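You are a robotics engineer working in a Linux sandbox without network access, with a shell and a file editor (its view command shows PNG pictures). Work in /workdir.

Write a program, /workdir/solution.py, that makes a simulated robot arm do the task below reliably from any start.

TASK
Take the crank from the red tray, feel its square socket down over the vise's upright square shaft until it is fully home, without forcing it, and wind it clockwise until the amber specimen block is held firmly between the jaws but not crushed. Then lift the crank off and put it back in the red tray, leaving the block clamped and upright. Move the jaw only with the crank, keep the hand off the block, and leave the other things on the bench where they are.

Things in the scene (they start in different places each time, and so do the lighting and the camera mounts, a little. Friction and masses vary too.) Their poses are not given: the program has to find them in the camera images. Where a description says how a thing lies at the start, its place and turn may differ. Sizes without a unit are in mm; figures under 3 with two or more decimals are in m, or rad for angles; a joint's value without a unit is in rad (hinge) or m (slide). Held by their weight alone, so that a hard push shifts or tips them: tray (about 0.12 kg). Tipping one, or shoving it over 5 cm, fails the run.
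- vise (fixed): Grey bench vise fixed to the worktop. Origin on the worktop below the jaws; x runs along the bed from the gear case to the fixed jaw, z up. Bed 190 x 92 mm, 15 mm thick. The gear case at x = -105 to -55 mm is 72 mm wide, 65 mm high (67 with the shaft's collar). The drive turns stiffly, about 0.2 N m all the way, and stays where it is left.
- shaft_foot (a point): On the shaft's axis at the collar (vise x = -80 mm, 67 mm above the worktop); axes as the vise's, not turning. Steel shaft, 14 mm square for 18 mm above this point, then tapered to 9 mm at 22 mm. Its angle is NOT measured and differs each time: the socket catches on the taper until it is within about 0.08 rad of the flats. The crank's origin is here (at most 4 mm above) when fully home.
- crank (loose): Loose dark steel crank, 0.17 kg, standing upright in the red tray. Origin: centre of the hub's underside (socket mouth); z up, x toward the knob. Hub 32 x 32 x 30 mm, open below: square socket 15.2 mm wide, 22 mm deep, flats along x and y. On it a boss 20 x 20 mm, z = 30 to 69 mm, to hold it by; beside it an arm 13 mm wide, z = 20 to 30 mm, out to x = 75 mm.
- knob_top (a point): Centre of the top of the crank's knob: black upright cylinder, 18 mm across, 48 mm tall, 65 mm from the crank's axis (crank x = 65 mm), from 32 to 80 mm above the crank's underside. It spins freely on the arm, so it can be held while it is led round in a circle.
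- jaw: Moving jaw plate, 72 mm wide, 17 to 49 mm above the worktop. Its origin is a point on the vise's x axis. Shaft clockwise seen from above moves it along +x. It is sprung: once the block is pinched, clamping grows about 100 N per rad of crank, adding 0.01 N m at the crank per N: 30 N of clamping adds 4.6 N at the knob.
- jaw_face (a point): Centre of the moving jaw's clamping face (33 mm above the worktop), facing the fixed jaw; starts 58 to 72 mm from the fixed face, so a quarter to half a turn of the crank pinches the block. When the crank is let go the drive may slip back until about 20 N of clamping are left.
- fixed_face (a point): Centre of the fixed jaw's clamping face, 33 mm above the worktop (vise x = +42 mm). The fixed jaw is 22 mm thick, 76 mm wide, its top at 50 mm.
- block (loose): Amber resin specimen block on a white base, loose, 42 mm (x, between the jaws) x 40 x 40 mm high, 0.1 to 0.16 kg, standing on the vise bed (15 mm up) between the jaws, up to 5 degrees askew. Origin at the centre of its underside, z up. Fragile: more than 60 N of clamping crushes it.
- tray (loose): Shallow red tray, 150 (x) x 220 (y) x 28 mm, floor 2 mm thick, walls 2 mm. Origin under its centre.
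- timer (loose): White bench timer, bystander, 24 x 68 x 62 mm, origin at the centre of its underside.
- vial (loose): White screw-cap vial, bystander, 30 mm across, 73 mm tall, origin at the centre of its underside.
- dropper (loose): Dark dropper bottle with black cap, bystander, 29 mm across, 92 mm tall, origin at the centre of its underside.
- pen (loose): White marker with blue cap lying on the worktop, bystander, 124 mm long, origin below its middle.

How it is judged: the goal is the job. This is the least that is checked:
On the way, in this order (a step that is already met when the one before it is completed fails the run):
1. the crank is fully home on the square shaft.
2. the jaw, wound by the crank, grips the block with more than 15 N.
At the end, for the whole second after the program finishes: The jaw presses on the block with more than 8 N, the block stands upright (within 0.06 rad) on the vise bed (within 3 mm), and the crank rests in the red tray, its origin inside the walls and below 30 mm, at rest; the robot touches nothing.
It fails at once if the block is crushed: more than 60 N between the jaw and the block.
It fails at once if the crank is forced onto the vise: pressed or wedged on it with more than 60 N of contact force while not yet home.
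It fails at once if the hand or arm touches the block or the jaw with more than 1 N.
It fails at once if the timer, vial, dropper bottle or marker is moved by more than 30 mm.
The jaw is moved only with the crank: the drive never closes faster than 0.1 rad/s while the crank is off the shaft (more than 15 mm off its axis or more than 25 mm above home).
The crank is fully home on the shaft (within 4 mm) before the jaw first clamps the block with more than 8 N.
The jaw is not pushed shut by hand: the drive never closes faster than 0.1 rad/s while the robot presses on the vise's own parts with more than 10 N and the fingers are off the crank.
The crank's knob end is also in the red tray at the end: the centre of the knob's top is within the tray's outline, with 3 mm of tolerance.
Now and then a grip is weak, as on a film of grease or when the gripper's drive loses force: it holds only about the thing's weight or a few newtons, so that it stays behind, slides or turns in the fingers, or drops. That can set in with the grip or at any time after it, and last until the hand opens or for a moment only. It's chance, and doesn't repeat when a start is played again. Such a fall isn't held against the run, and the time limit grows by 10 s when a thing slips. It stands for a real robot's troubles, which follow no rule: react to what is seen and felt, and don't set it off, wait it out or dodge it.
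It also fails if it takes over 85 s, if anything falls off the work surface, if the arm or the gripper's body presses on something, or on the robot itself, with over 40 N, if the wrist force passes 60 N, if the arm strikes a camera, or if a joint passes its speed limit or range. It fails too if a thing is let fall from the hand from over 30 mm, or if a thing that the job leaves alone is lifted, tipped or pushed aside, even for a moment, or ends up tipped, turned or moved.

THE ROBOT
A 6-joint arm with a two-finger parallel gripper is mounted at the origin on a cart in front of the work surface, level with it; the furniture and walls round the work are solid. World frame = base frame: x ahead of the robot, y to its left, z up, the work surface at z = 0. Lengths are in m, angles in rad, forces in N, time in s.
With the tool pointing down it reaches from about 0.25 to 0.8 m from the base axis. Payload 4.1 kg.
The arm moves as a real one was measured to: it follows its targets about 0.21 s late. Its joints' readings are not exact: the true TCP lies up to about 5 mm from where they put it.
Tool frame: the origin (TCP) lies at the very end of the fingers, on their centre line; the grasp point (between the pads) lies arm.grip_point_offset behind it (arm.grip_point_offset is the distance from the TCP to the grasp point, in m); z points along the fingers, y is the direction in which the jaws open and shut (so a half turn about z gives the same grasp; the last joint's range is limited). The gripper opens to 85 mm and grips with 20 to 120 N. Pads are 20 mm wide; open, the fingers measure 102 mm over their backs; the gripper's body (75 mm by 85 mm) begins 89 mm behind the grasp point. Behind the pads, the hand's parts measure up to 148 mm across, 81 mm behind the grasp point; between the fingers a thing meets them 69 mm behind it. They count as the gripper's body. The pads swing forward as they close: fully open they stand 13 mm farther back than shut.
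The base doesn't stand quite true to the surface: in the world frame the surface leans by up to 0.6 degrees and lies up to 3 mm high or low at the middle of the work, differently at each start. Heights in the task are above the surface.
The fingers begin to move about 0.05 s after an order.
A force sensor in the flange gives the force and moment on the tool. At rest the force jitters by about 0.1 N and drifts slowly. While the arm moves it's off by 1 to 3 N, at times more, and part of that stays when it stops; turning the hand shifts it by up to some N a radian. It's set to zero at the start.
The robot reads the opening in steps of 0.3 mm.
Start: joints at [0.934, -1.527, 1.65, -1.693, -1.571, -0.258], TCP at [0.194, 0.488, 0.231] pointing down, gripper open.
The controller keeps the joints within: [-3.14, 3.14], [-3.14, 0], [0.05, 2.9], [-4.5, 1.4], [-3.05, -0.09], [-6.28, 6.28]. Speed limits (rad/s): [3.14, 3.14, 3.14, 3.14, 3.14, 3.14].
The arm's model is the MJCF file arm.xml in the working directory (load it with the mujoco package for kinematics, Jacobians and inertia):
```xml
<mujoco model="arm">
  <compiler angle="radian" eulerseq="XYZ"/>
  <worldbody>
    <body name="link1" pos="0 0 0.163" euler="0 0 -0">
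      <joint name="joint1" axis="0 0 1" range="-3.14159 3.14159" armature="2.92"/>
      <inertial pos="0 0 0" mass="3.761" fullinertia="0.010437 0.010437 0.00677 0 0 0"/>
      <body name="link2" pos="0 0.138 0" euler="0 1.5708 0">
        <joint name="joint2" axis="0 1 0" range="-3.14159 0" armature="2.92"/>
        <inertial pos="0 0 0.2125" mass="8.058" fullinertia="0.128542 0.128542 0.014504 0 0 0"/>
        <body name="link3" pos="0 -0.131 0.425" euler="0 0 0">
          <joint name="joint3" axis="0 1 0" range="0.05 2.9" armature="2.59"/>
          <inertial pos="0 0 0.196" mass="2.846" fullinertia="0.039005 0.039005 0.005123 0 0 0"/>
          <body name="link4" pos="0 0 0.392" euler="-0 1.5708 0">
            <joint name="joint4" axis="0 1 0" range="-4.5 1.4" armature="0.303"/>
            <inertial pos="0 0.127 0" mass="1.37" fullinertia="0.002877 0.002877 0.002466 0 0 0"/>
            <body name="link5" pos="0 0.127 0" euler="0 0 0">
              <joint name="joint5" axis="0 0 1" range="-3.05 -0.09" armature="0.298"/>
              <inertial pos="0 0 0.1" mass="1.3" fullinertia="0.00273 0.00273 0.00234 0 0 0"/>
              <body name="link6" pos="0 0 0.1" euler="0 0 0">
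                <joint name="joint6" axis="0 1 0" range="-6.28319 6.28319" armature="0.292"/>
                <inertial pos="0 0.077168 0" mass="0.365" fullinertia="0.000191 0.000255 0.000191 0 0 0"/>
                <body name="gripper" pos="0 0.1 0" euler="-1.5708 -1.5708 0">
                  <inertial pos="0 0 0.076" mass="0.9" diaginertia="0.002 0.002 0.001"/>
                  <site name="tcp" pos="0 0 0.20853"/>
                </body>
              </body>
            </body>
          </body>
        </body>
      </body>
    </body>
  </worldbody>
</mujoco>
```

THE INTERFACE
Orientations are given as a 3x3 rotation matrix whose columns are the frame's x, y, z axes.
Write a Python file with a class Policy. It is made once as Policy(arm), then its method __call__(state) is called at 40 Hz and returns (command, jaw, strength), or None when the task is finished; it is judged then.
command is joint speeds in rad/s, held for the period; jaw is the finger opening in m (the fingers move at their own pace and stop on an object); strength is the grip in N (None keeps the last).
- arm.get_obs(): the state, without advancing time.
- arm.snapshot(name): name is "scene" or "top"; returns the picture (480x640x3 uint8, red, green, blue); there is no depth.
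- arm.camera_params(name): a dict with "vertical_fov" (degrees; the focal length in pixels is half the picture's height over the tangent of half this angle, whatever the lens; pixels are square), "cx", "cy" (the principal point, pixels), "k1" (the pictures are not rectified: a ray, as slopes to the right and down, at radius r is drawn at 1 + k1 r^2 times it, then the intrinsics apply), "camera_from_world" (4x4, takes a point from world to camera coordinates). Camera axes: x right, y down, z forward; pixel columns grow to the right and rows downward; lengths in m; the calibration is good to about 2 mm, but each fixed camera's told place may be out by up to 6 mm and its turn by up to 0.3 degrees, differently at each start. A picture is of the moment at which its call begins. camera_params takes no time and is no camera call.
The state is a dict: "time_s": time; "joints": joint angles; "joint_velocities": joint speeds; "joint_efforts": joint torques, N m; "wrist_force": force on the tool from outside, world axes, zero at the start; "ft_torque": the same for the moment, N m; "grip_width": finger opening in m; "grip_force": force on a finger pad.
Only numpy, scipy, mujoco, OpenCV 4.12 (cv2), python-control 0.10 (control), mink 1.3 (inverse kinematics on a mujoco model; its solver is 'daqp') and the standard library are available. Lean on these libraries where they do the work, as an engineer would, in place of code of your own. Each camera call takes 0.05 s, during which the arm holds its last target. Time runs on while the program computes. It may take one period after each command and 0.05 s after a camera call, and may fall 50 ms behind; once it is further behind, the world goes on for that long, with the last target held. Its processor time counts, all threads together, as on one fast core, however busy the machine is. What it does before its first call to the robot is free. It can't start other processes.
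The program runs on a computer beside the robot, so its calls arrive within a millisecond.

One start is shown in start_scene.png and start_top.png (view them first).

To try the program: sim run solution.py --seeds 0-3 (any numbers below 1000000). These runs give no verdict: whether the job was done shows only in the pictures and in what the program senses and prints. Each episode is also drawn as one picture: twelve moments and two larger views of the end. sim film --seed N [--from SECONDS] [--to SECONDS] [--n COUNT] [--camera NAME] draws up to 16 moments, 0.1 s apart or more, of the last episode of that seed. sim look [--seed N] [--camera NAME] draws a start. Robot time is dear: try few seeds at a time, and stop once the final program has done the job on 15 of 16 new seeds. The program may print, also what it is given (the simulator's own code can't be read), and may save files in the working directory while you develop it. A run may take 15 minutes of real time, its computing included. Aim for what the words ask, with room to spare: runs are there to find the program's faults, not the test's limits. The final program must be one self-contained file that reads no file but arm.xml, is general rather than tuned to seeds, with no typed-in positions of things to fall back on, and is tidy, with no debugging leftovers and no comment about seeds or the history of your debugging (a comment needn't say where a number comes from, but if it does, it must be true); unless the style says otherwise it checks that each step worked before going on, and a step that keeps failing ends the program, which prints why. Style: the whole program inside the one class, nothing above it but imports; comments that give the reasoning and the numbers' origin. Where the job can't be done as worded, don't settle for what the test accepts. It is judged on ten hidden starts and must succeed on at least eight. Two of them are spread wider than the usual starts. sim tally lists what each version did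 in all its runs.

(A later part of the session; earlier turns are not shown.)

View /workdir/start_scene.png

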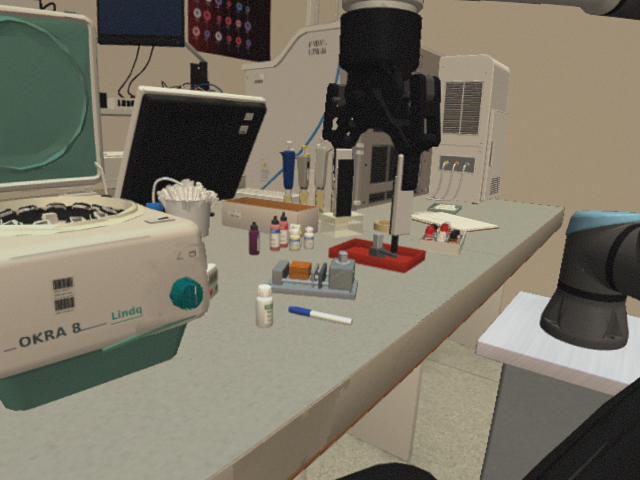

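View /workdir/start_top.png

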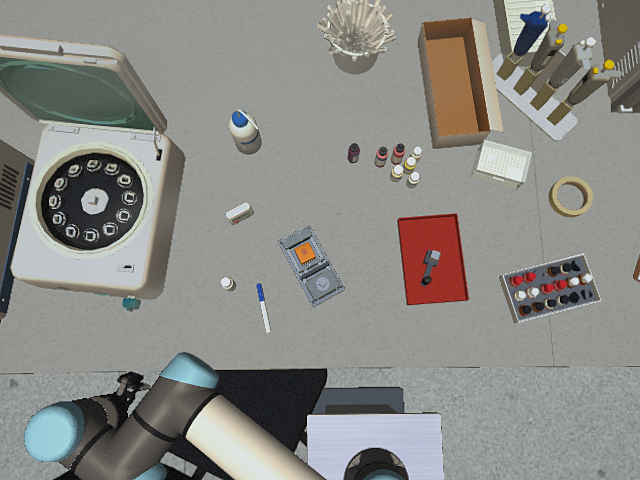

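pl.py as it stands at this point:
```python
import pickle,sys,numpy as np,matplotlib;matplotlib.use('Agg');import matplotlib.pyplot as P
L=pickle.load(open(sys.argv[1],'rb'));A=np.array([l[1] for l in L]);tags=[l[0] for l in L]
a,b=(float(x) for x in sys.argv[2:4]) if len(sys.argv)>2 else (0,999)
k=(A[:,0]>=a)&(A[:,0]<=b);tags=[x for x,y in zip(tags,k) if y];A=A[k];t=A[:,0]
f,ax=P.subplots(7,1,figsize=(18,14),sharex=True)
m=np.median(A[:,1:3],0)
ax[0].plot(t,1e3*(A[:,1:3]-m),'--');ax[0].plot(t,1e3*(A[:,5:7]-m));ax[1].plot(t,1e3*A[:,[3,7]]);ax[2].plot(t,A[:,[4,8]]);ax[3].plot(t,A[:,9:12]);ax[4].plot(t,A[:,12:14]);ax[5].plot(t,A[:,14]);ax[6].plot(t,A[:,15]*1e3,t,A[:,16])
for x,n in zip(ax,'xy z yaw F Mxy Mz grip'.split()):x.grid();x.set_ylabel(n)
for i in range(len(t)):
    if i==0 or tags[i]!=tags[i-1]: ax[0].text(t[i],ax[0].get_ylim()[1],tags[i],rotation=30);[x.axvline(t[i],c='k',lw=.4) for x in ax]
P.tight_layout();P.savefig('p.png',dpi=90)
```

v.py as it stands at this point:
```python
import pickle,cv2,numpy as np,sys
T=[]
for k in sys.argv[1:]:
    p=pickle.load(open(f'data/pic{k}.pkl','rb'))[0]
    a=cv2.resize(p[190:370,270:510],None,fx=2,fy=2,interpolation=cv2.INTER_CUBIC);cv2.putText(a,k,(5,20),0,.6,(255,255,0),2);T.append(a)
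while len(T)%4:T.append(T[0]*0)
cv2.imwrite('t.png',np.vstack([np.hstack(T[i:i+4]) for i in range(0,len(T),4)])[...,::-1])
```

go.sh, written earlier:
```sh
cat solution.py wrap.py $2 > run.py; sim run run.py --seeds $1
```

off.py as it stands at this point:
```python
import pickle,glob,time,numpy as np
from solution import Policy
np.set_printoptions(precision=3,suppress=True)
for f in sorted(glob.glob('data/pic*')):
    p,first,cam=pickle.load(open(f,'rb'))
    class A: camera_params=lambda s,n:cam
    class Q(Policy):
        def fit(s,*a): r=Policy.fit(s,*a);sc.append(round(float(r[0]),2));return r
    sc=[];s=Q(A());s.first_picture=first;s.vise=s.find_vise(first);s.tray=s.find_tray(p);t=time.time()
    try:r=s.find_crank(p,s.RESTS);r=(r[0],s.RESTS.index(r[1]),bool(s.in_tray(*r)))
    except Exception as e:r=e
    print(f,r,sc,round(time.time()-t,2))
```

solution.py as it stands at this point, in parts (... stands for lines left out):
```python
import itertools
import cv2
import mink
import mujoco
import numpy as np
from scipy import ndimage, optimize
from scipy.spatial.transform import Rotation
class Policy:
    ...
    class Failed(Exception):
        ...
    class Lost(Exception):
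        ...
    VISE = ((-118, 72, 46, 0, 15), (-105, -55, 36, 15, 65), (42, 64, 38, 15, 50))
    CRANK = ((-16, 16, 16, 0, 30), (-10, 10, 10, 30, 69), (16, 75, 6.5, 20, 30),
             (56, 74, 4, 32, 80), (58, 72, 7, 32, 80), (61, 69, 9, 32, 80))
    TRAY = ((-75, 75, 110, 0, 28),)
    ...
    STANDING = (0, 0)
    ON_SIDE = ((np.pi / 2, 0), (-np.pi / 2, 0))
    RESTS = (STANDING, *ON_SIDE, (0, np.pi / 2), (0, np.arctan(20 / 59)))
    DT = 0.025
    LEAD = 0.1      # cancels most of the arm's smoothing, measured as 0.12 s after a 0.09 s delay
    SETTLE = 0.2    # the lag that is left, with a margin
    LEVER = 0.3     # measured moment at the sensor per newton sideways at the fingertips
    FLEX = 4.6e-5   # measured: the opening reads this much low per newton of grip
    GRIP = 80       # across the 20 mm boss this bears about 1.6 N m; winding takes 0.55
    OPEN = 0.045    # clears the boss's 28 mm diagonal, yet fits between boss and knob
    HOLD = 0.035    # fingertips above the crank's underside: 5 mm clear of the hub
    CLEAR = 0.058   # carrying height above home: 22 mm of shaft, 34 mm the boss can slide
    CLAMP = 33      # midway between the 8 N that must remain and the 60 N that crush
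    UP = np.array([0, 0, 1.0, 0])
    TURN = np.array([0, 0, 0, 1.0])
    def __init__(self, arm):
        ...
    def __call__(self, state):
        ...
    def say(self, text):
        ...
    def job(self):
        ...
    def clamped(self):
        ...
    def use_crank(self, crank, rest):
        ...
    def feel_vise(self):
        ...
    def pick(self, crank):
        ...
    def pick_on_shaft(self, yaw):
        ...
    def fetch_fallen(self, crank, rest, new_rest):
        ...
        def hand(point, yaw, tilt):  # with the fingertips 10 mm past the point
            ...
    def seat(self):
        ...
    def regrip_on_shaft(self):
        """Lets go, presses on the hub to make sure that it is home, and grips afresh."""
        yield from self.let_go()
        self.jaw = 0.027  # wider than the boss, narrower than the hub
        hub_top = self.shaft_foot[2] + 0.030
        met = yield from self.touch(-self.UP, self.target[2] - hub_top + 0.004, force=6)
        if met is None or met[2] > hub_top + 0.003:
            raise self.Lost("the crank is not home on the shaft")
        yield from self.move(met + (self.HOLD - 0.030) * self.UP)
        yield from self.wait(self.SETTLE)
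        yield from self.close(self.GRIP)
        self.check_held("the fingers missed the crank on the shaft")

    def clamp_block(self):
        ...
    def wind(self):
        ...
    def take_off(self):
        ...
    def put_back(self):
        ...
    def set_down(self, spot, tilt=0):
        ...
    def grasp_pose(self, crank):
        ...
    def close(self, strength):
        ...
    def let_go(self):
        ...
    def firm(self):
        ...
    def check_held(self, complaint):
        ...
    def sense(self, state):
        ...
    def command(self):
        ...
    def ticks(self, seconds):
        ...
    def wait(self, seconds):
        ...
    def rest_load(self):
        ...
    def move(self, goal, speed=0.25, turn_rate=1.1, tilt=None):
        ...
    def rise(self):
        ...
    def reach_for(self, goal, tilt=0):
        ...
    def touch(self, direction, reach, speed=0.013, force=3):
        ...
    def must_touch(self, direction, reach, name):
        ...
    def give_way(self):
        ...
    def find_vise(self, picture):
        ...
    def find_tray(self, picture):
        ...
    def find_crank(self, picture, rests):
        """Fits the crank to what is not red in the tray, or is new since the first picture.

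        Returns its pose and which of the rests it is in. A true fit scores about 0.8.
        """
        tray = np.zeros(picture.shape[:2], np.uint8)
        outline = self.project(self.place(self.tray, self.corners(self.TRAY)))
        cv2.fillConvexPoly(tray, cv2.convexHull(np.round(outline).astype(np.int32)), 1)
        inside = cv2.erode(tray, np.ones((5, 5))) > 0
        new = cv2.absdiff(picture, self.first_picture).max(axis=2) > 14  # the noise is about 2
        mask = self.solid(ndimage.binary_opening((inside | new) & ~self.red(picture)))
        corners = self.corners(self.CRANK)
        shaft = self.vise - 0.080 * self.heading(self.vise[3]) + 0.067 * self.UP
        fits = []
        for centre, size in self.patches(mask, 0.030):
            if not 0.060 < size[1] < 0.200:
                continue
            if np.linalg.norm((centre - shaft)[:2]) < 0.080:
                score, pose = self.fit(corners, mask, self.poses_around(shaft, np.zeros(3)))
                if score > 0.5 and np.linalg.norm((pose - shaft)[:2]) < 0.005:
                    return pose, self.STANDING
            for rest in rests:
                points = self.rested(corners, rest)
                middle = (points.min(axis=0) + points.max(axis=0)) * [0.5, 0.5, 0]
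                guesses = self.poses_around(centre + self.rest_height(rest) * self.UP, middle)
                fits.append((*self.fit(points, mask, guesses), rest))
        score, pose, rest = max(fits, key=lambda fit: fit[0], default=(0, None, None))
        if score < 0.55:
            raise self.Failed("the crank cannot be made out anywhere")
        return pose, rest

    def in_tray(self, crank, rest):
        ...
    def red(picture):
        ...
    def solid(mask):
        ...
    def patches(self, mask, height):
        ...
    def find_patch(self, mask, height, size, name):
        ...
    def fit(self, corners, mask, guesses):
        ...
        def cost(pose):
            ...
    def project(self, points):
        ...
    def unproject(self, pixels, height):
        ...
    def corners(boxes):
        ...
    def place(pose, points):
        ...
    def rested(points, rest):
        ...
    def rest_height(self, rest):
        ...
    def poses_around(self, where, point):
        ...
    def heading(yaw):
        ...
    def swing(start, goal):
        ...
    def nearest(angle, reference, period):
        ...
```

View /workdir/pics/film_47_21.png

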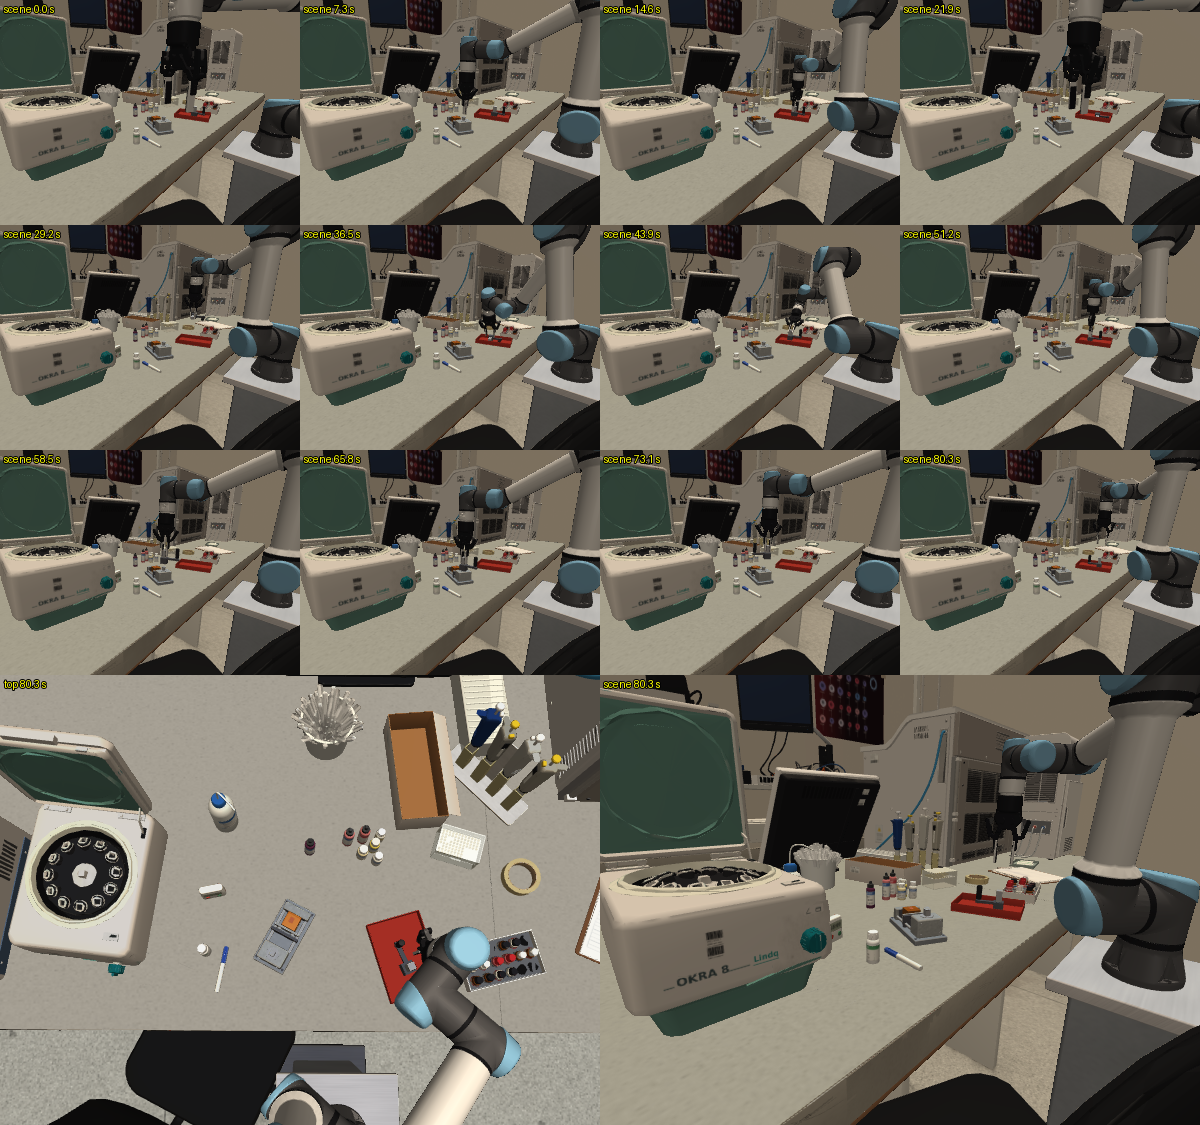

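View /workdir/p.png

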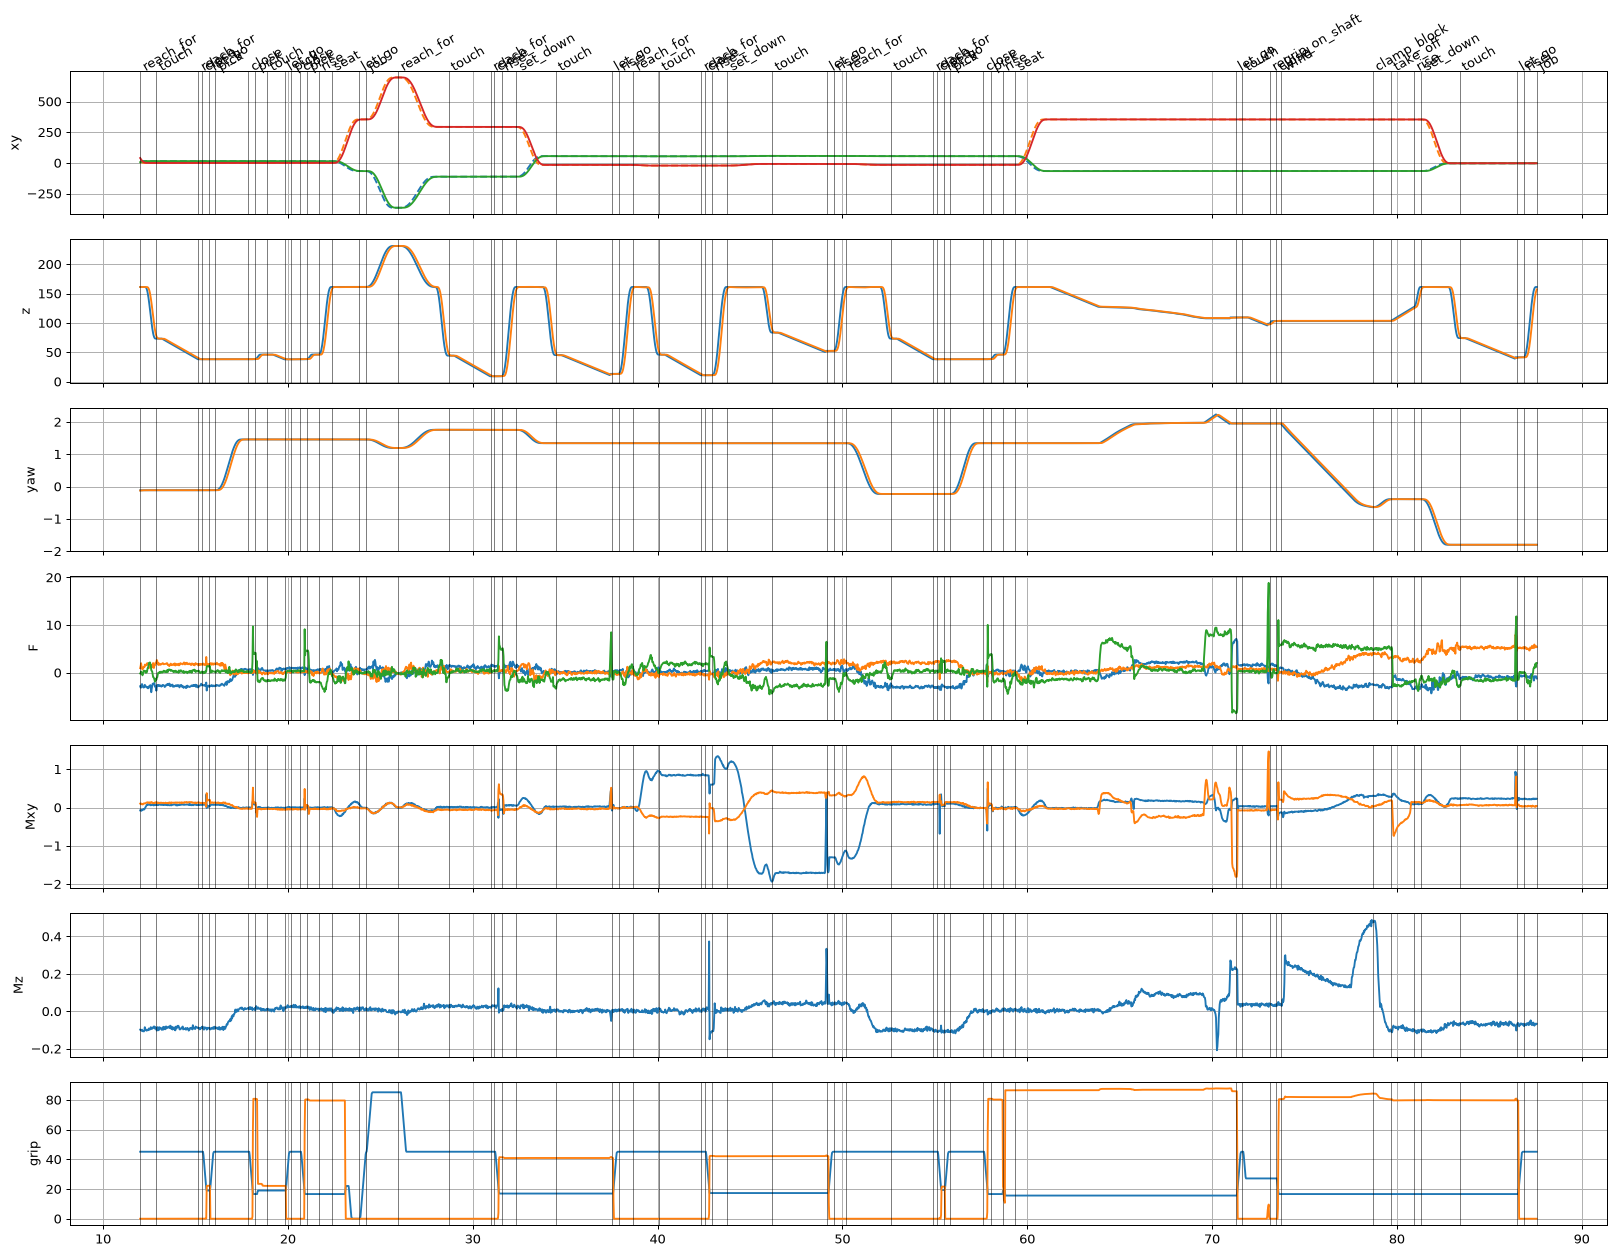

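```bash
cd /workdir; python - <<'E'
s=open('solution.py').read()
s=s.replace('''        self.check_held("the fingers missed the crank on the shaft")
''','''        self.check_held("the fingers missed the crank on the shaft")
        yield from self.move(self.target + 0.0007 * self.UP)  # closing pressed it on the collar
''')
open('solution.py','w').write(s)
E
i=22; for m in "tag=='wind' and len(s.free_torques)>30|9" "tag=='wind' and s.clamp>25|.12" "tag=='take_off' and s.pose[2]-s.shaft_foot[2]>.04|9" "tag=='take_off' and s.pose[2]-s.shaft_foot[2]>.053|9" "tag=='set_down' and s.pose[1]<s.shaft_foot[1]-.04|.2"; do
cat > inj.py <<E
_Q=Policy
class Policy(_Q):
    t0=None;over=False
    def __call__(s,st):
        r=_Q.__call__(s,st)
        if r is None: return r
        tag=s.log[-1][0]
        if s.t0 is None and ${m%|*}: s.t0=s.time;print('INJECT',s.time,tag)
        if s.t0 and (r[1]>0 or s.time-s.t0>${m#*|} or s.pose[2]>.15 and tag=='rise'): s.over=True
        if s.t0 and not s.over: return r[0],.0205,r[2]
        return r
E
sh go.sh $i inj.py | grep -v "drawn\|^1 run"; i=$((i+1)); done
```

```text
seed 22: ran (52.65 s, 0.23 s of it while the program computed)
  peaks (forces smoothed over 0.04 s; joint_speed as a share of its limit): {'wrist_N': 15.99, 'joint_speed': 0.63}
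  printed:
           seen (array([ 0.615, -0.16 ,  0.002,  2.978]), (0, 0)) [0.9, 0.84]
    log 58235
     10.8 s  shaft felt [-1.6  0.3 -2.7] mm from where it was seen
     31.0 s  the crank is home
    INJECT 32.375 wind
     32.5 s  wound 0.89 rad, clamping about 4 N
     33.5 s  weak grip while winding; gripping again
     39.4 s  wound 2.02 rad, clamping about 33 N
           seen (array([ 0.591, -0.151,  0.002,  3.066]), (0, 0)) [0.84, 0.42, 0.24, 0.6, 0.69, 0.07, 0.37, 0.36, 0.37, 0.53, 0.35]
     51.1 s  done: the block is clamped and the crank is seen in the tray
seed 23: ran (53.79 s, 0.27 s of it while the program computed)
  peaks (forces smoothed over 0.04 s; joint_speed as a share of its limit): {'wrist_N': 18.52, 'joint_speed': 0.63}
  printed:
           seen (array([ 0.536, -0.185,  0.002,  2.863]), (0, 0)) [0.89, 0.84]
    log 16508
      9.7 s  shaft felt [-4.3  4.5  1. ] mm from where it was seen
     29.8 s  the crank is home
    INJECT 33.775 wind
     33.9 s  wound 2.48 rad, clamping about 26 N
     34.9 s  weak grip while winding; gripping again
     40.8 s  wound 0.55 rad, clamping about 34 N
           seen (array([ 0.46 , -0.159,  0.002, -0.157]), (0, 0)) [0.13, 0.39, 0.32, 0.32, 0.54, 0.34, 0.84, 0.31, 0.32, 0.38, 0.69]
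     52.2 s  done: the block is clamped and the crank is seen in the tray
seed 24: ran (50.21 s, 0.23 s of it while the program computed)
  peaks (forces smoothed over 0.04 s; joint_speed as a share of its limit): {'wrist_N': 15.93, 'joint_speed': 0.63}
  printed:
           seen (array([ 0.493, -0.122,  0.002,  2.897]), (0, 0)) [0.92, 0.85]
    log 84609
      9.4 s  shaft felt [  1.  -11.   -0.3] mm from where it was seen
     29.7 s  the crank is home
     34.2 s  wound 2.63 rad, clamping about 33 N
    INJECT 35.3917 take_off
     35.5 s  the crank is not coming off; gripping again
           seen (array([ 0.459, -0.111,  0.002,  0.337]), (0, 0)) [0.86, 0.51, 0.44, 0.4, 0.67, 0.35, 0.33, 0.3, 0.3, 0.47, 0.31]
     48.7 s  done: the block is clamped and the crank is seen in the tray
seed 25: ran (42.13 s, 0.15 s of it while the program computed)
  peaks (forces smoothed over 0.04 s; joint_speed as a share of its limit): {'wrist_N': 16.45, 'joint_speed': 0.63}
  printed:
           seen (array([ 0.572, -0.125,  0.002, -3.197]), (0, 0)) [0.9, 0.87]
    log 27118
     10.4 s  shaft felt [ 3.3 -0.  -0.7] mm from where it was seen
     28.2 s  the crank is home
     34.1 s  wound 3.56 rad, clamping about 33 N
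    INJECT 36.15 take_off
     37.9 s  the crank fell on the way to the tray; looking for it
           seen None [0.48, 0.32, 0.4, 0.4, 0.38, 0.44]
     40.7 s  giving up: the crank cannot be made out anywhere
seed 26: ran (57.38 s, 0.4 s of it while the program computed)
  peaks (forces smoothed over 0.04 s; joint_speed as a share of its limit): {'wrist_N': 14.89, 'joint_speed': 0.7}
  printed:
           seen (array([ 0.555, -0.183,  0.002, -2.879]), (0, 0)) [0.91, 0.85]
    log 74419
      9.9 s  shaft felt [ 4.1 -9.2 -3.8] mm from where it was seen
     29.6 s  the crank is home
     33.4 s  wound 2.24 rad, clamping about 34 N
    INJECT 36.4333 set_down
     37.4 s  the crank fell on the way to the tray; looking for it
           seen (array([0.504, 0.007, 0.007, 1.109]), (0, np.float64(0.3268266529299407))) [0.7, 0.31, 0.32, 0.66, 0.88, 0.02, 0.32, 0.28, 0.28, 0.53, 0.36]
           seen (array([ 0.508, -0.221,  0.002,  1.838]), (0, 0)) [0.85, 0.36, 0.41, 0.67, 0.72, 0.03, 0.35, 0.32, 0.33, 0.53, 0.38]
     55.9 s  done: the block is clamped and the crank is seen in the tray
```

```bash
cd /workdir; python pl.py data/log27118.pkl 33 39; python v.py 27118_1 74419_1 74419_2 16508_1
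```

View /workdir/t.png

View /workdir/p.png

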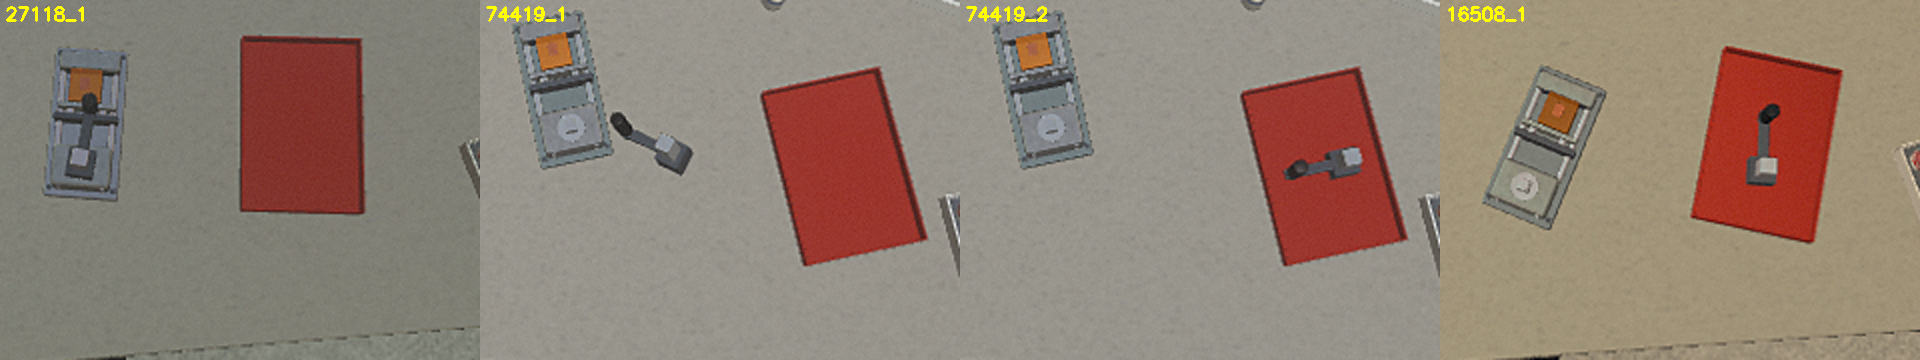

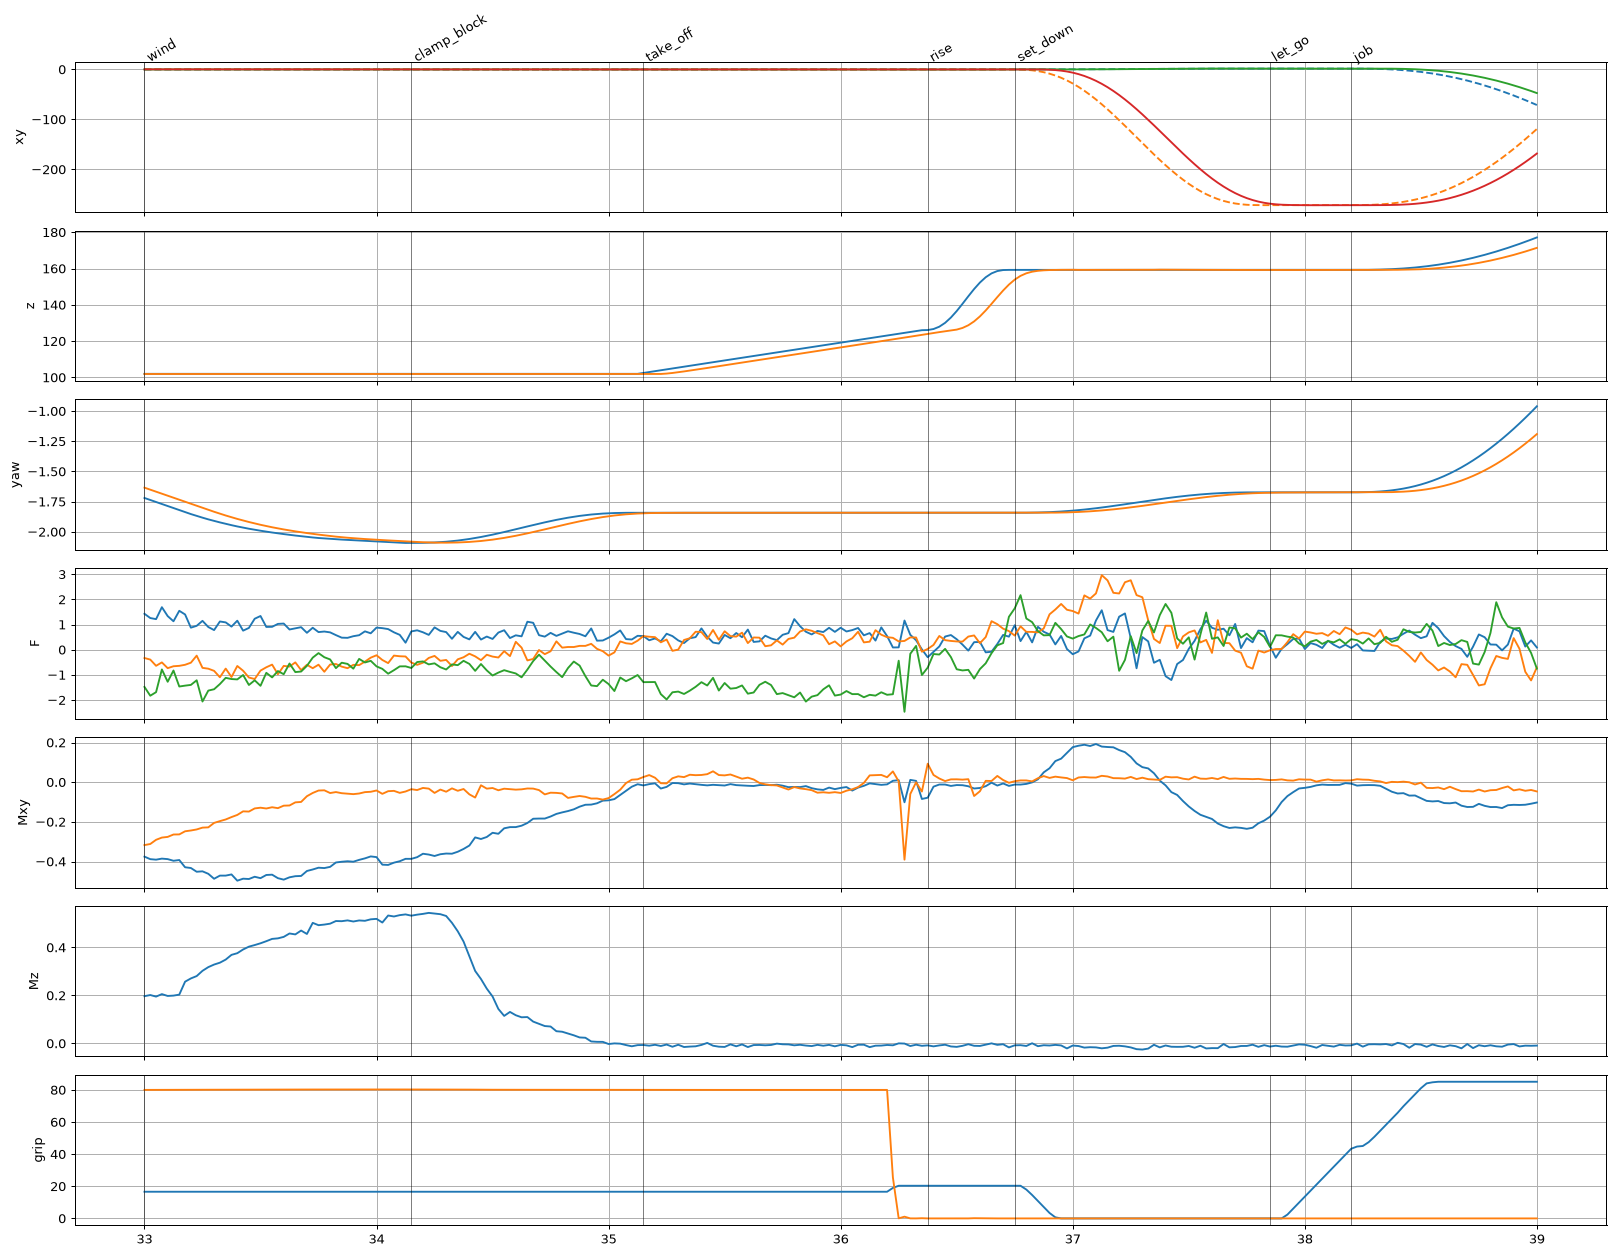

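```bash
cd /workdir; python - <<'E'
s=open('solution.py').read()
i=s.index("        fits = []\n");j=s.index("            for rest in rests:")
s=s[:i]+'''        # On the shaft it hides the 32 mm collar. The jaw and block may be new there as
        # well, so only what is much darker than the bench counts.
        dark = self.solid(mask & (picture.max(axis=2) < 0.65 * np.median(picture.max(axis=2))))
        column, row = np.round(self.project(shaft[:3] + [0, 0, 0.015])).astype(int)
        if mask[row - 5:row + 6, column - 5:column + 6].mean() > 0.7:
            score, pose = self.fit(corners, dark, self.poses_around(shaft, np.zeros(3)))
            if score > 0.35 and np.linalg.norm((pose - shaft)[:2]) < 0.007:
                return pose, self.STANDING
        fits = []
        for centre, size in self.patches(mask, 0.030):
            if not 0.060 < size[1] < 0.200:
                continue
'''+s[j:]
open('solution.py','w').write(s)
E
sed 's/^        if mask\[row/        print("cover",round(mask[row - 5:row + 6, column - 5:column + 6].mean(),2),end=" ")\n&/' solution.py > dbg.py; sed 's/from solution/from dbg/' off.py | python - | cut -c1-150
cat > inj.py <<E
_Q=Policy
class Policy(_Q):
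    t0=None;over=False
    def __call__(s,st):
        r=_Q.__call__(s,st)
        if r is None: return r
        tag=s.log[-1][0]
        if s.t0 is None and tag=='take_off' and s.pose[2]-s.shaft_foot[2]>.053: s.t0=s.time;print('INJECT',s.time,tag,'crank yaw',s.pose[3]+s.knob_turn)
        if s.t0 and (r[1]>0 or s.pose[2]>.14): s.over=True
        if s.t0 and not s.over: return r[0],.0205,r[2]
        return r
E
sh go.sh 25-27 inj.py | grep -v drawn
```

```text
cover 0.15 data/pic16508_1.pkl (array([ 0.46 , -0.159,  0.002, -0.157]), 0, True) [0.89, 0.39, 0.32, 0.32, 0.54, 0.34, 0.84, 0.31, 0.32, 0.38, 0.69] 0
cover 0.0 data/pic18964_1.pkl (array([ 0.442, -0.183,  0.018, -2.678]), 1, True) [0.88, 0.6, 0.83, 0.4, 0.23, 0.32] 0.13
cover 0.0 data/pic24695_1.pkl (array([ 0.397,  0.172,  0.018, -1.517]), 1, False) [0.8, 0.25, 0.81, 0.4, 0.32, 0.35] 0.13
cover 0.0 data/pic24695_2.pkl (array([ 0.423,  0.125,  0.077, -2.39 ]), 3, False) [0.8, 0.29, 0.31, 0.33, 0.5, 0.28, 0.68, 0.18, 0.31, 0.88, 0.6] 0.22
cover 0.0 data/pic24695_3.pkl (array([0.396, 0.055, 0.077, 1.226]), 3, False) [0.8, 0.4, 0.31, 0.28, 0.37, 0.32, 0.49, 0.29, 0.29, 0.63, 0.44] 0.23
cover 1.0 data/pic27118_1.pkl (array([ 0.477,  0.147,  0.067, -0.235]), 0, False) [0.9, 0.73] 0.06
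cover 0.0 data/pic57596_1.pkl (array([ 0.495, -0.144,  0.007, -3.057]), 4, False) [0.92, 0.7, 0.28, 0.46, 0.54, 0.82, 0.12, 0.18, 0.17, 0.2, 0.12] 0.2
cover 0.0 data/pic57596_2.pkl (array([ 0.489, -0.161,  0.002,  0.27 ]), 0, True) [0.92, 0.42, 0.3, 0.31, 0.51, 0.38, 0.81, 0.51, 0.41, 0.32, 0.64, 0.1
cover 0.1 data/pic58235_1.pkl (array([ 0.591, -0.151,  0.002,  3.066]), 0, True) [0.9, 0.84, 0.42, 0.24, 0.6, 0.69, 0.37, 0.36, 0.37, 0.53, 0.35] 0.2
cover 0.0 data/pic66984_1.pkl (array([ 0.466,  0.062,  0.018, -2.674]), 1, False) [0.92, 0.31, 0.32, 0.3, 0.36, 0.28, 0.25, 0.86, 0.39, 0.28, 0.58] 0.
cover 0.0 data/pic66984_2.pkl (array([ 0.514, -0.171,  0.002,  1.505]), 0, True) [0.92, 0.43, 0.32, 0.32, 0.43, 0.28, 0.84, 0.25, 0.43, 0.63, 0.68] 0.
cover 0.0 data/pic66984_3.pkl (array([ 0.577, -0.171,  0.002, -3.207]), 0, True) [0.92, 0.3, 0.29, 0.3, 0.41, 0.27, 0.84, 0.28, 0.24, 0.59, 0.67] 0.24
cover 0.07 data/pic74419_1.pkl (array([0.504, 0.007, 0.007, 1.109]), 4, False) [0.91, 0.7, 0.31, 0.32, 0.66, 0.88, 0.32, 0.28, 0.28, 0.53, 0.36] 0.21
cover 0.12 data/pic74419_2.pkl (array([ 0.508, -0.221,  0.002,  1.838]), 0, True) [0.91, 0.85, 0.36, 0.41, 0.67, 0.72, 0.35, 0.32, 0.33, 0.53, 0.38] 0
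cover 0.04 data/pic84609_1.pkl (array([ 0.459, -0.111,  0.002,  0.337]), 0, True) [0.92, 0.86, 0.51, 0.44, 0.4, 0.67, 0.33, 0.3, 0.3, 0.47, 0.31] 0.22
cover 0.0 data/pic85943_1.pkl (array([0.41 , 0.055, 0.018, 1.237]), 2, False) [0.91, 0.26, 0.41, 0.86, 0.28, 0.36] 0.12
cover 0.0 data/pic92458_1.pkl (array([ 0.279,  0.265,  0.002, -1.184]), 0, False) [0.93, 0.83, 0.4, 0.38, 0.79, 0.73] 0.13
cover 0.05 data/pic92458_2.pkl (array([ 0.538, -0.192,  0.002, -3.077]), 0, True) [0.93, 0.86, 0.44, 0.24, 0.53, 0.66, 0.38, 0.38, 0.39, 0.34, 0.43] 0
cover 0.05 data/pic92458_3.pkl (array([ 0.539, -0.189,  0.002,  3.06 ]), 0, True) [0.93, 0.4, 0.32, 0.34, 0.34, 0.27, 0.87, 0.42, 0.26, 0.6, 0.69, 0.4
cover 0.0 data/pic93120_1.pkl (array([ 0.387, -0.033,  0.007,  2.792]), 4, False) [0.89, 0.74, 0.31, 0.33, 0.67, 0.88] 0.12
cover 0.04 data/pic93120_2.pkl (array([ 0.463, -0.21 ,  0.002, -0.25 ]), 0, True) [0.89, 0.84, 0.32, 0.3, 0.34, 0.7, 0.36, 0.33, 0.34, 0.38, 0.34] 0.2
cover 0.0 data/pic94618_1.pkl (array([ 0.455,  0.033,  0.018, -2.957]), 1, False) [0.87, 0.27, 0.84, 0.4, 0.32, 0.6] 0.13
seed 25: ran (59.17 s, 0.24 s of it while the program computed)
  peaks (forces smoothed over 0.04 s; joint_speed as a share of its limit): {'wrist_N': 16.44, 'joint_speed': 0.63}
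  printed:
           seen (array([ 0.572, -0.125,  0.002, -3.197]), (0, 0)) [0.9, 0.87]
    log 27118
     10.4 s  shaft felt [ 3.3 -0.  -0.7] mm from where it was seen
     28.4 s  the crank is home
     34.2 s  wound 3.55 rad, clamping about 33 N
    INJECT 36.2333 take_off crank yaw -6.556197283358464
     36.8 s  the crank slid out over the shaft; looking for it
           seen (array([ 0.477,  0.148,  0.067, -0.249]), (0, 0)) [0.74]
           seen (array([ 0.482, -0.124,  0.002, -0.093]), (0, 0)) [0.34, 0.3, 0.34, 0.52, 0.28, 0.84, 0.45, 0.3, 0.39, 0.69]
     57.7 s  done: the block is clamped and the crank is seen in the tray
seed 26: ran (41.85 s, 0.15 s of it while the program computed)
  peaks (forces smoothed over 0.04 s; joint_speed as a share of its limit): {'wrist_N': 14.89, 'joint_speed': 0.63}
  printed:
           seen (array([ 0.555, -0.183,  0.002, -2.879]), (0, 0)) [0.91, 0.85]
    log 74419
     10.0 s  shaft felt [ 4.1 -9.2 -3.8] mm from where it was seen
     29.6 s  the crank is home
     33.3 s  wound 2.24 rad, clamping about 34 N
    INJECT 35.3833 take_off crank yaw -4.555425292771051
     37.3 s  the crank fell on the way to the tray; looking for it
           seen None [0.23, 0.37, 0.35, 0.43, 0.3]
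     40.4 s  giving up: the crank cannot be made out anywhere
seed 27: ran (58.98 s, 0.26 s of it while the program computed)
  peaks (forces smoothed over 0.04 s; joint_speed as a share of its limit): {'wrist_N': 17.4, 'joint_speed': 0.63}
  printed:
           seen (array([ 0.54 , -0.172,  0.002, -2.718]), (0, 0)) [0.88, 0.84]
    log 12933
      9.2 s  shaft felt [-7.4 -2.4  0.7] mm from where it was seen
     30.5 s  the crank is home
     34.1 s  wound 2.08 rad, clamping about 33 N
    INJECT 36.025 take_off crank yaw -3.469629292933565
     36.7 s  the crank slid out over the shaft; looking for it
           seen (array([0.501, 0.168, 0.067, 2.829]), (0, 0)) [0.69]
           seen (array([ 0.528, -0.187,  0.002, -2.929]), (0, 0)) [0.85, 0.45, 0.26, 0.5, 0.66, 0.39, 0.31, 0.31, 0.5, 0.36]
     57.5 s  done: the block is clamped and the crank is seen in the tray
3 run
```

```bash
cd /workdir; python pl.py data/log74419.pkl 34 38; python v.py 74419_1
```

View /workdir/t.png

View /workdir/p.png

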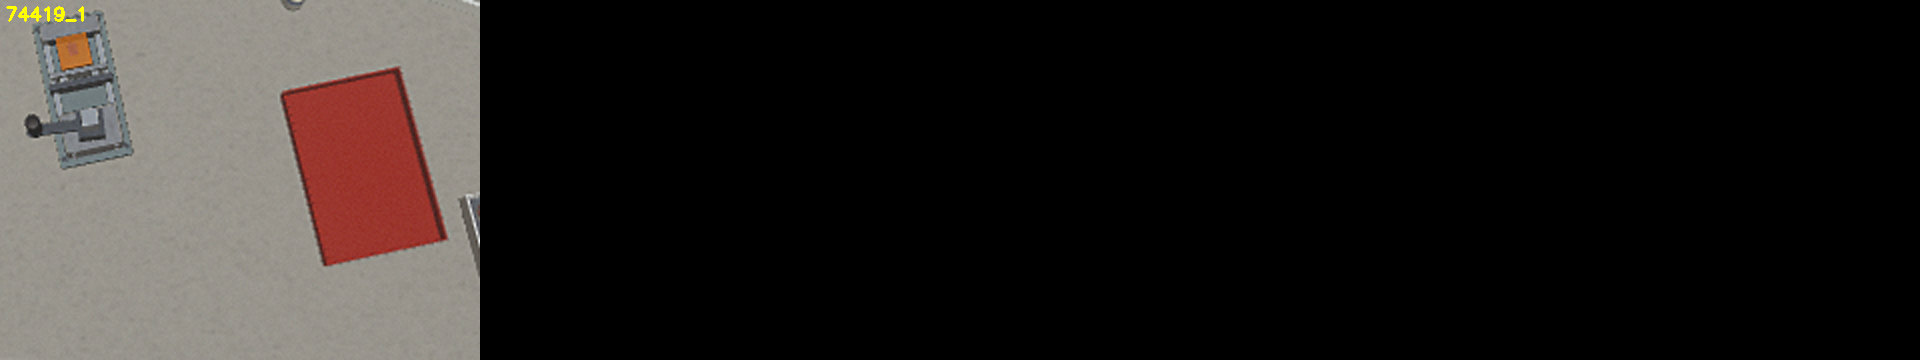

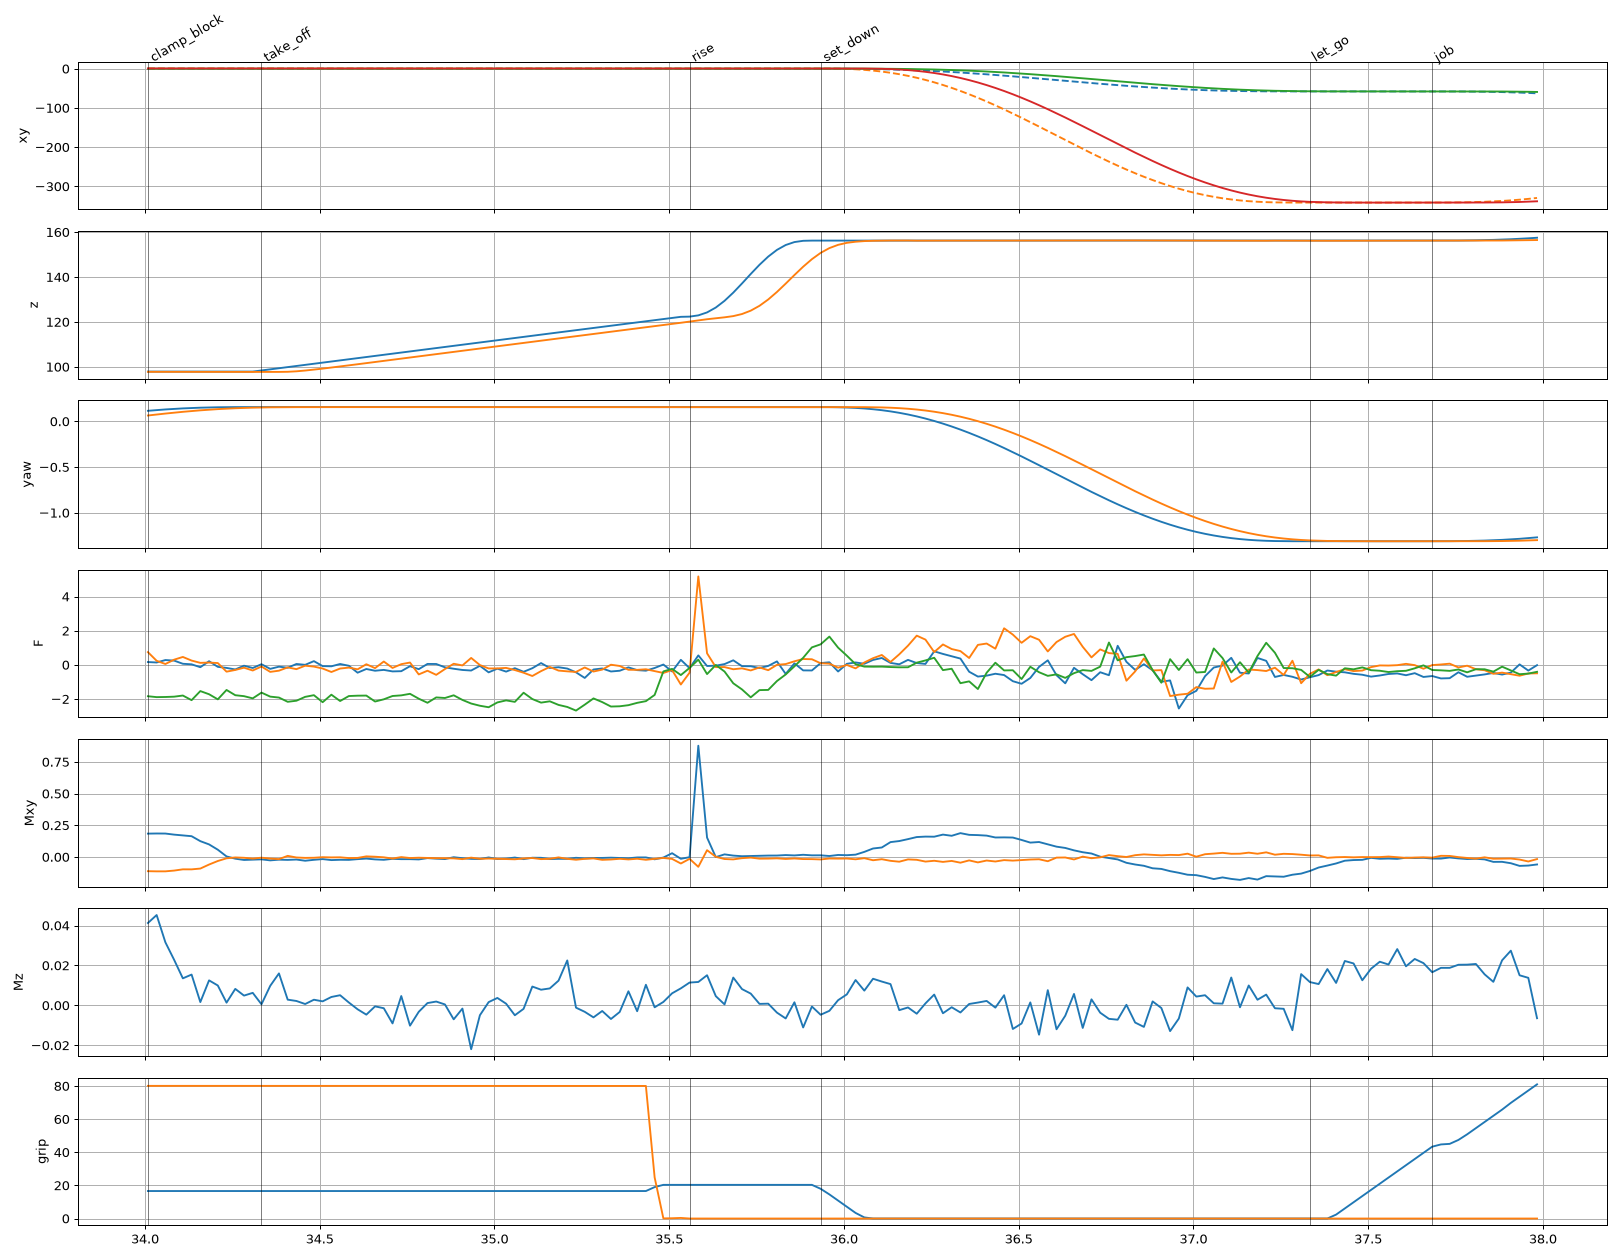

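```bash
cd /workdir; python - <<'E'
s=open('solution.py').read()
s=s.replace(".mean() > 0.7:",".mean() > 0.3:").replace('''        # On the shaft it hides the 32 mm collar. The jaw and block may be new there as
        # well, so only what is much darker than the bench counts.''','''        # On the shaft it changes much of the collar (a turned shaft, at most 15 %). The jaw
        # and block may be new there as well, so only what is much darker than the bench counts.''').replace("score > 0.35 and","score > 0.3 and")
open('solution.py','w').write(s)
E
sed 's/^        if mask\[row/        print("cover",round(mask[row - 5:row + 6, column - 5:column + 6].mean(),2),end=" ")\n&/' solution.py > dbg.py; sed 's/from solution/from dbg/' off.py | python - | cut -c1-150 | grep -v "cover 0.[01]"
cat > look.py <<'E'
_P=Policy
class Policy(_P):
    def fit(s,*a):
        r=_P.fit(s,*a);s.sc=getattr(s,'sc',[])+[round(float(r[0]),2)];return r
    def job(s):
        p=s.first_picture=s.arm.snapshot("top");s.vise=s.find_vise(p);s.tray=s.find_tray(p);c=s.find_crank(p,[s.STANDING])[0]
        print('R',s.sc,s.vise.round(2),s.tray.round(2),c.round(2))
        if min(s.sc)<.8: import pickle;pickle.dump((p,p,s.camera),open(f'data/picL{int(c[0]*1e5)}.pkl','wb'))
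        return
        yield
E
cat solution.py look.py > run.py; sim run run.py --seeds 100-129 | grep -i "R \[\|giving\|error"; ls data | grep picL
```

```text
cover 0.73 data/pic12933_1.pkl (array([0.501, 0.168, 0.067, 2.829]), 0, False) [0.88, 0.69] 0.08
cover 1.0 data/pic27118_1.pkl (array([ 0.477,  0.148,  0.067, -0.249]), 0, False) [0.9, 0.74] 0.07
cover 0.67 data/pic74419_1.pkl (array([0.528, 0.139, 0.067, 1.739]), 0, False) [0.91, 0.69] 0.07
    R [0.93, 0.86] [ 0.67  0.07  0.   -0.55] [ 0.44 -0.19  0.    1.63] [ 0.46 -0.19  0.   -2.61]
    R [0.91, 0.82] [0.54 0.08 0.   0.11] [ 0.54 -0.21  0.    1.53] [ 0.53 -0.23  0.    2.95]
    R [0.89, 0.85] [ 0.57  0.13  0.   -0.24] [ 0.52 -0.17  0.    1.72] [ 0.51 -0.18  0.   -2.59]
    R [0.92, 0.85] [0.52 0.2  0.   0.44] [ 0.45 -0.11  0.    1.52] [ 0.5  -0.09  0.    2.81]
    R [0.93, 0.84] [ 0.58  0.17  0.   -0.45] [ 0.53 -0.16  0.    1.71] [ 0.58 -0.15  0.   -3.18]
    R [0.88, 0.85] [0.58 0.07 0.   0.  ] [ 0.44 -0.18  0.    1.37] [ 0.48 -0.2   0.    2.84]
    R [0.89, 0.84] [ 0.64  0.09  0.   -0.04] [ 0.52 -0.14  0.    1.83] [ 0.56 -0.14  0.   -2.7 ]
    R [0.92, 0.85] [0.61 0.07 0.   0.28] [ 0.57 -0.22  0.    1.27] [ 0.57 -0.24  0.    2.57]
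    R [0.89, 0.85] [ 0.59  0.07  0.   -0.18] [ 0.55 -0.19  0.    1.49] [ 0.53 -0.21  0.    2.86]
    R [0.9, 0.85] [ 0.58  0.22  0.   -0.2 ] [ 0.52 -0.21  0.    1.65] [ 0.52 -0.22  0.   -2.63]
    R [0.89, 0.84] [0.63 0.21 0.   0.  ] [ 0.44 -0.15  0.    1.29] [ 0.47 -0.15  0.    2.76]
    R [0.86, 0.85] [0.61 0.07 0.   0.19] [ 0.45 -0.14  0.    1.29] [ 0.49 -0.15  0.    2.64]
    R [0.91, 0.84] [ 0.65  0.16  0.   -0.58] [ 0.58 -0.16  0.    1.83] [ 0.56 -0.15  0.    3.04]
    R [0.87, 0.85] [0.54 0.11 0.   0.13] [ 0.51 -0.18  0.    1.42] [ 0.56 -0.2   0.   -3.01]
    R [0.89, 0.84] [0.59 0.11 0.   0.25] [ 0.38 -0.23  0.    1.58] [ 0.42 -0.24  0.   -2.84]
    R [0.9, 0.83] [0.64 0.02 0.   0.39] [ 0.48 -0.18  0.    1.52] [ 0.51 -0.2   0.   -3.11]
    R [0.92, 0.87] [0.54 0.23 0.   0.53] [ 0.45 -0.15  0.    1.83] [ 0.51 -0.11  0.   -2.47]
    R [0.87, 0.84] [ 0.62  0.07  0.   -0.18] [ 0.47 -0.15  0.    1.25] [ 0.46 -0.13  0.    2.95]
    R [0.92, 0.84] [ 0.62  0.24  0.   -0.34] [ 0.45 -0.2   0.    1.66] [ 0.48 -0.21  0.   -3.08]
    R [0.9, 0.85] [ 0.65  0.04  0.   -0.43] [ 0.46 -0.15  0.    1.37] [ 0.48 -0.15  0.    2.54]
    R [0.9, 0.83] [0.62 0.   0.   0.18] [ 0.56 -0.21  0.    1.46] [ 0.58 -0.23  0.    2.99]
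    R [0.89, 0.85] [0.52 0.19 0.   0.09] [ 0.46 -0.12  0.    1.81] [ 0.46 -0.12  0.   -2.71]
    R [0.91, 0.87] [ 0.62  0.1   0.   -0.36] [ 0.46 -0.2   0.    1.64] [ 0.45 -0.22  0.    2.9 ]
    R [0.9, 0.84] [ 0.63  0.05  0.   -0.37] [ 0.48 -0.13  0.    1.75] [ 0.49 -0.15  0.   -2.57]
    R [0.91, 0.85] [0.67 0.06 0.   0.3 ] [ 0.55 -0.13  0.    1.84] [ 0.56 -0.14  0.   -2.75]
    R [0.9, 0.87] [ 0.61  0.05  0.   -0.38] [ 0.43 -0.1   0.    1.38] [ 0.48 -0.09  0.    2.7 ]
    R [0.92, 0.85] [0.65 0.18 0.   0.57] [ 0.4  -0.19  0.    1.32] [ 0.45 -0.21  0.    2.47]
    R [0.92, 0.85] [0.6  0.09 0.   0.49] [ 0.59 -0.19  0.    1.82] [ 0.59 -0.2   0.   -2.86]
    R [0.86, 0.85] [ 0.52  0.13  0.   -0.11] [ 0.41 -0.15  0.    1.75] [ 0.47 -0.14  0.   -2.52]
    R [0.89, 0.84] [0.52 0.14 0.   0.47] [ 0.55 -0.2   0.    1.28] [ 0.54 -0.19  0.   -3.18]
```

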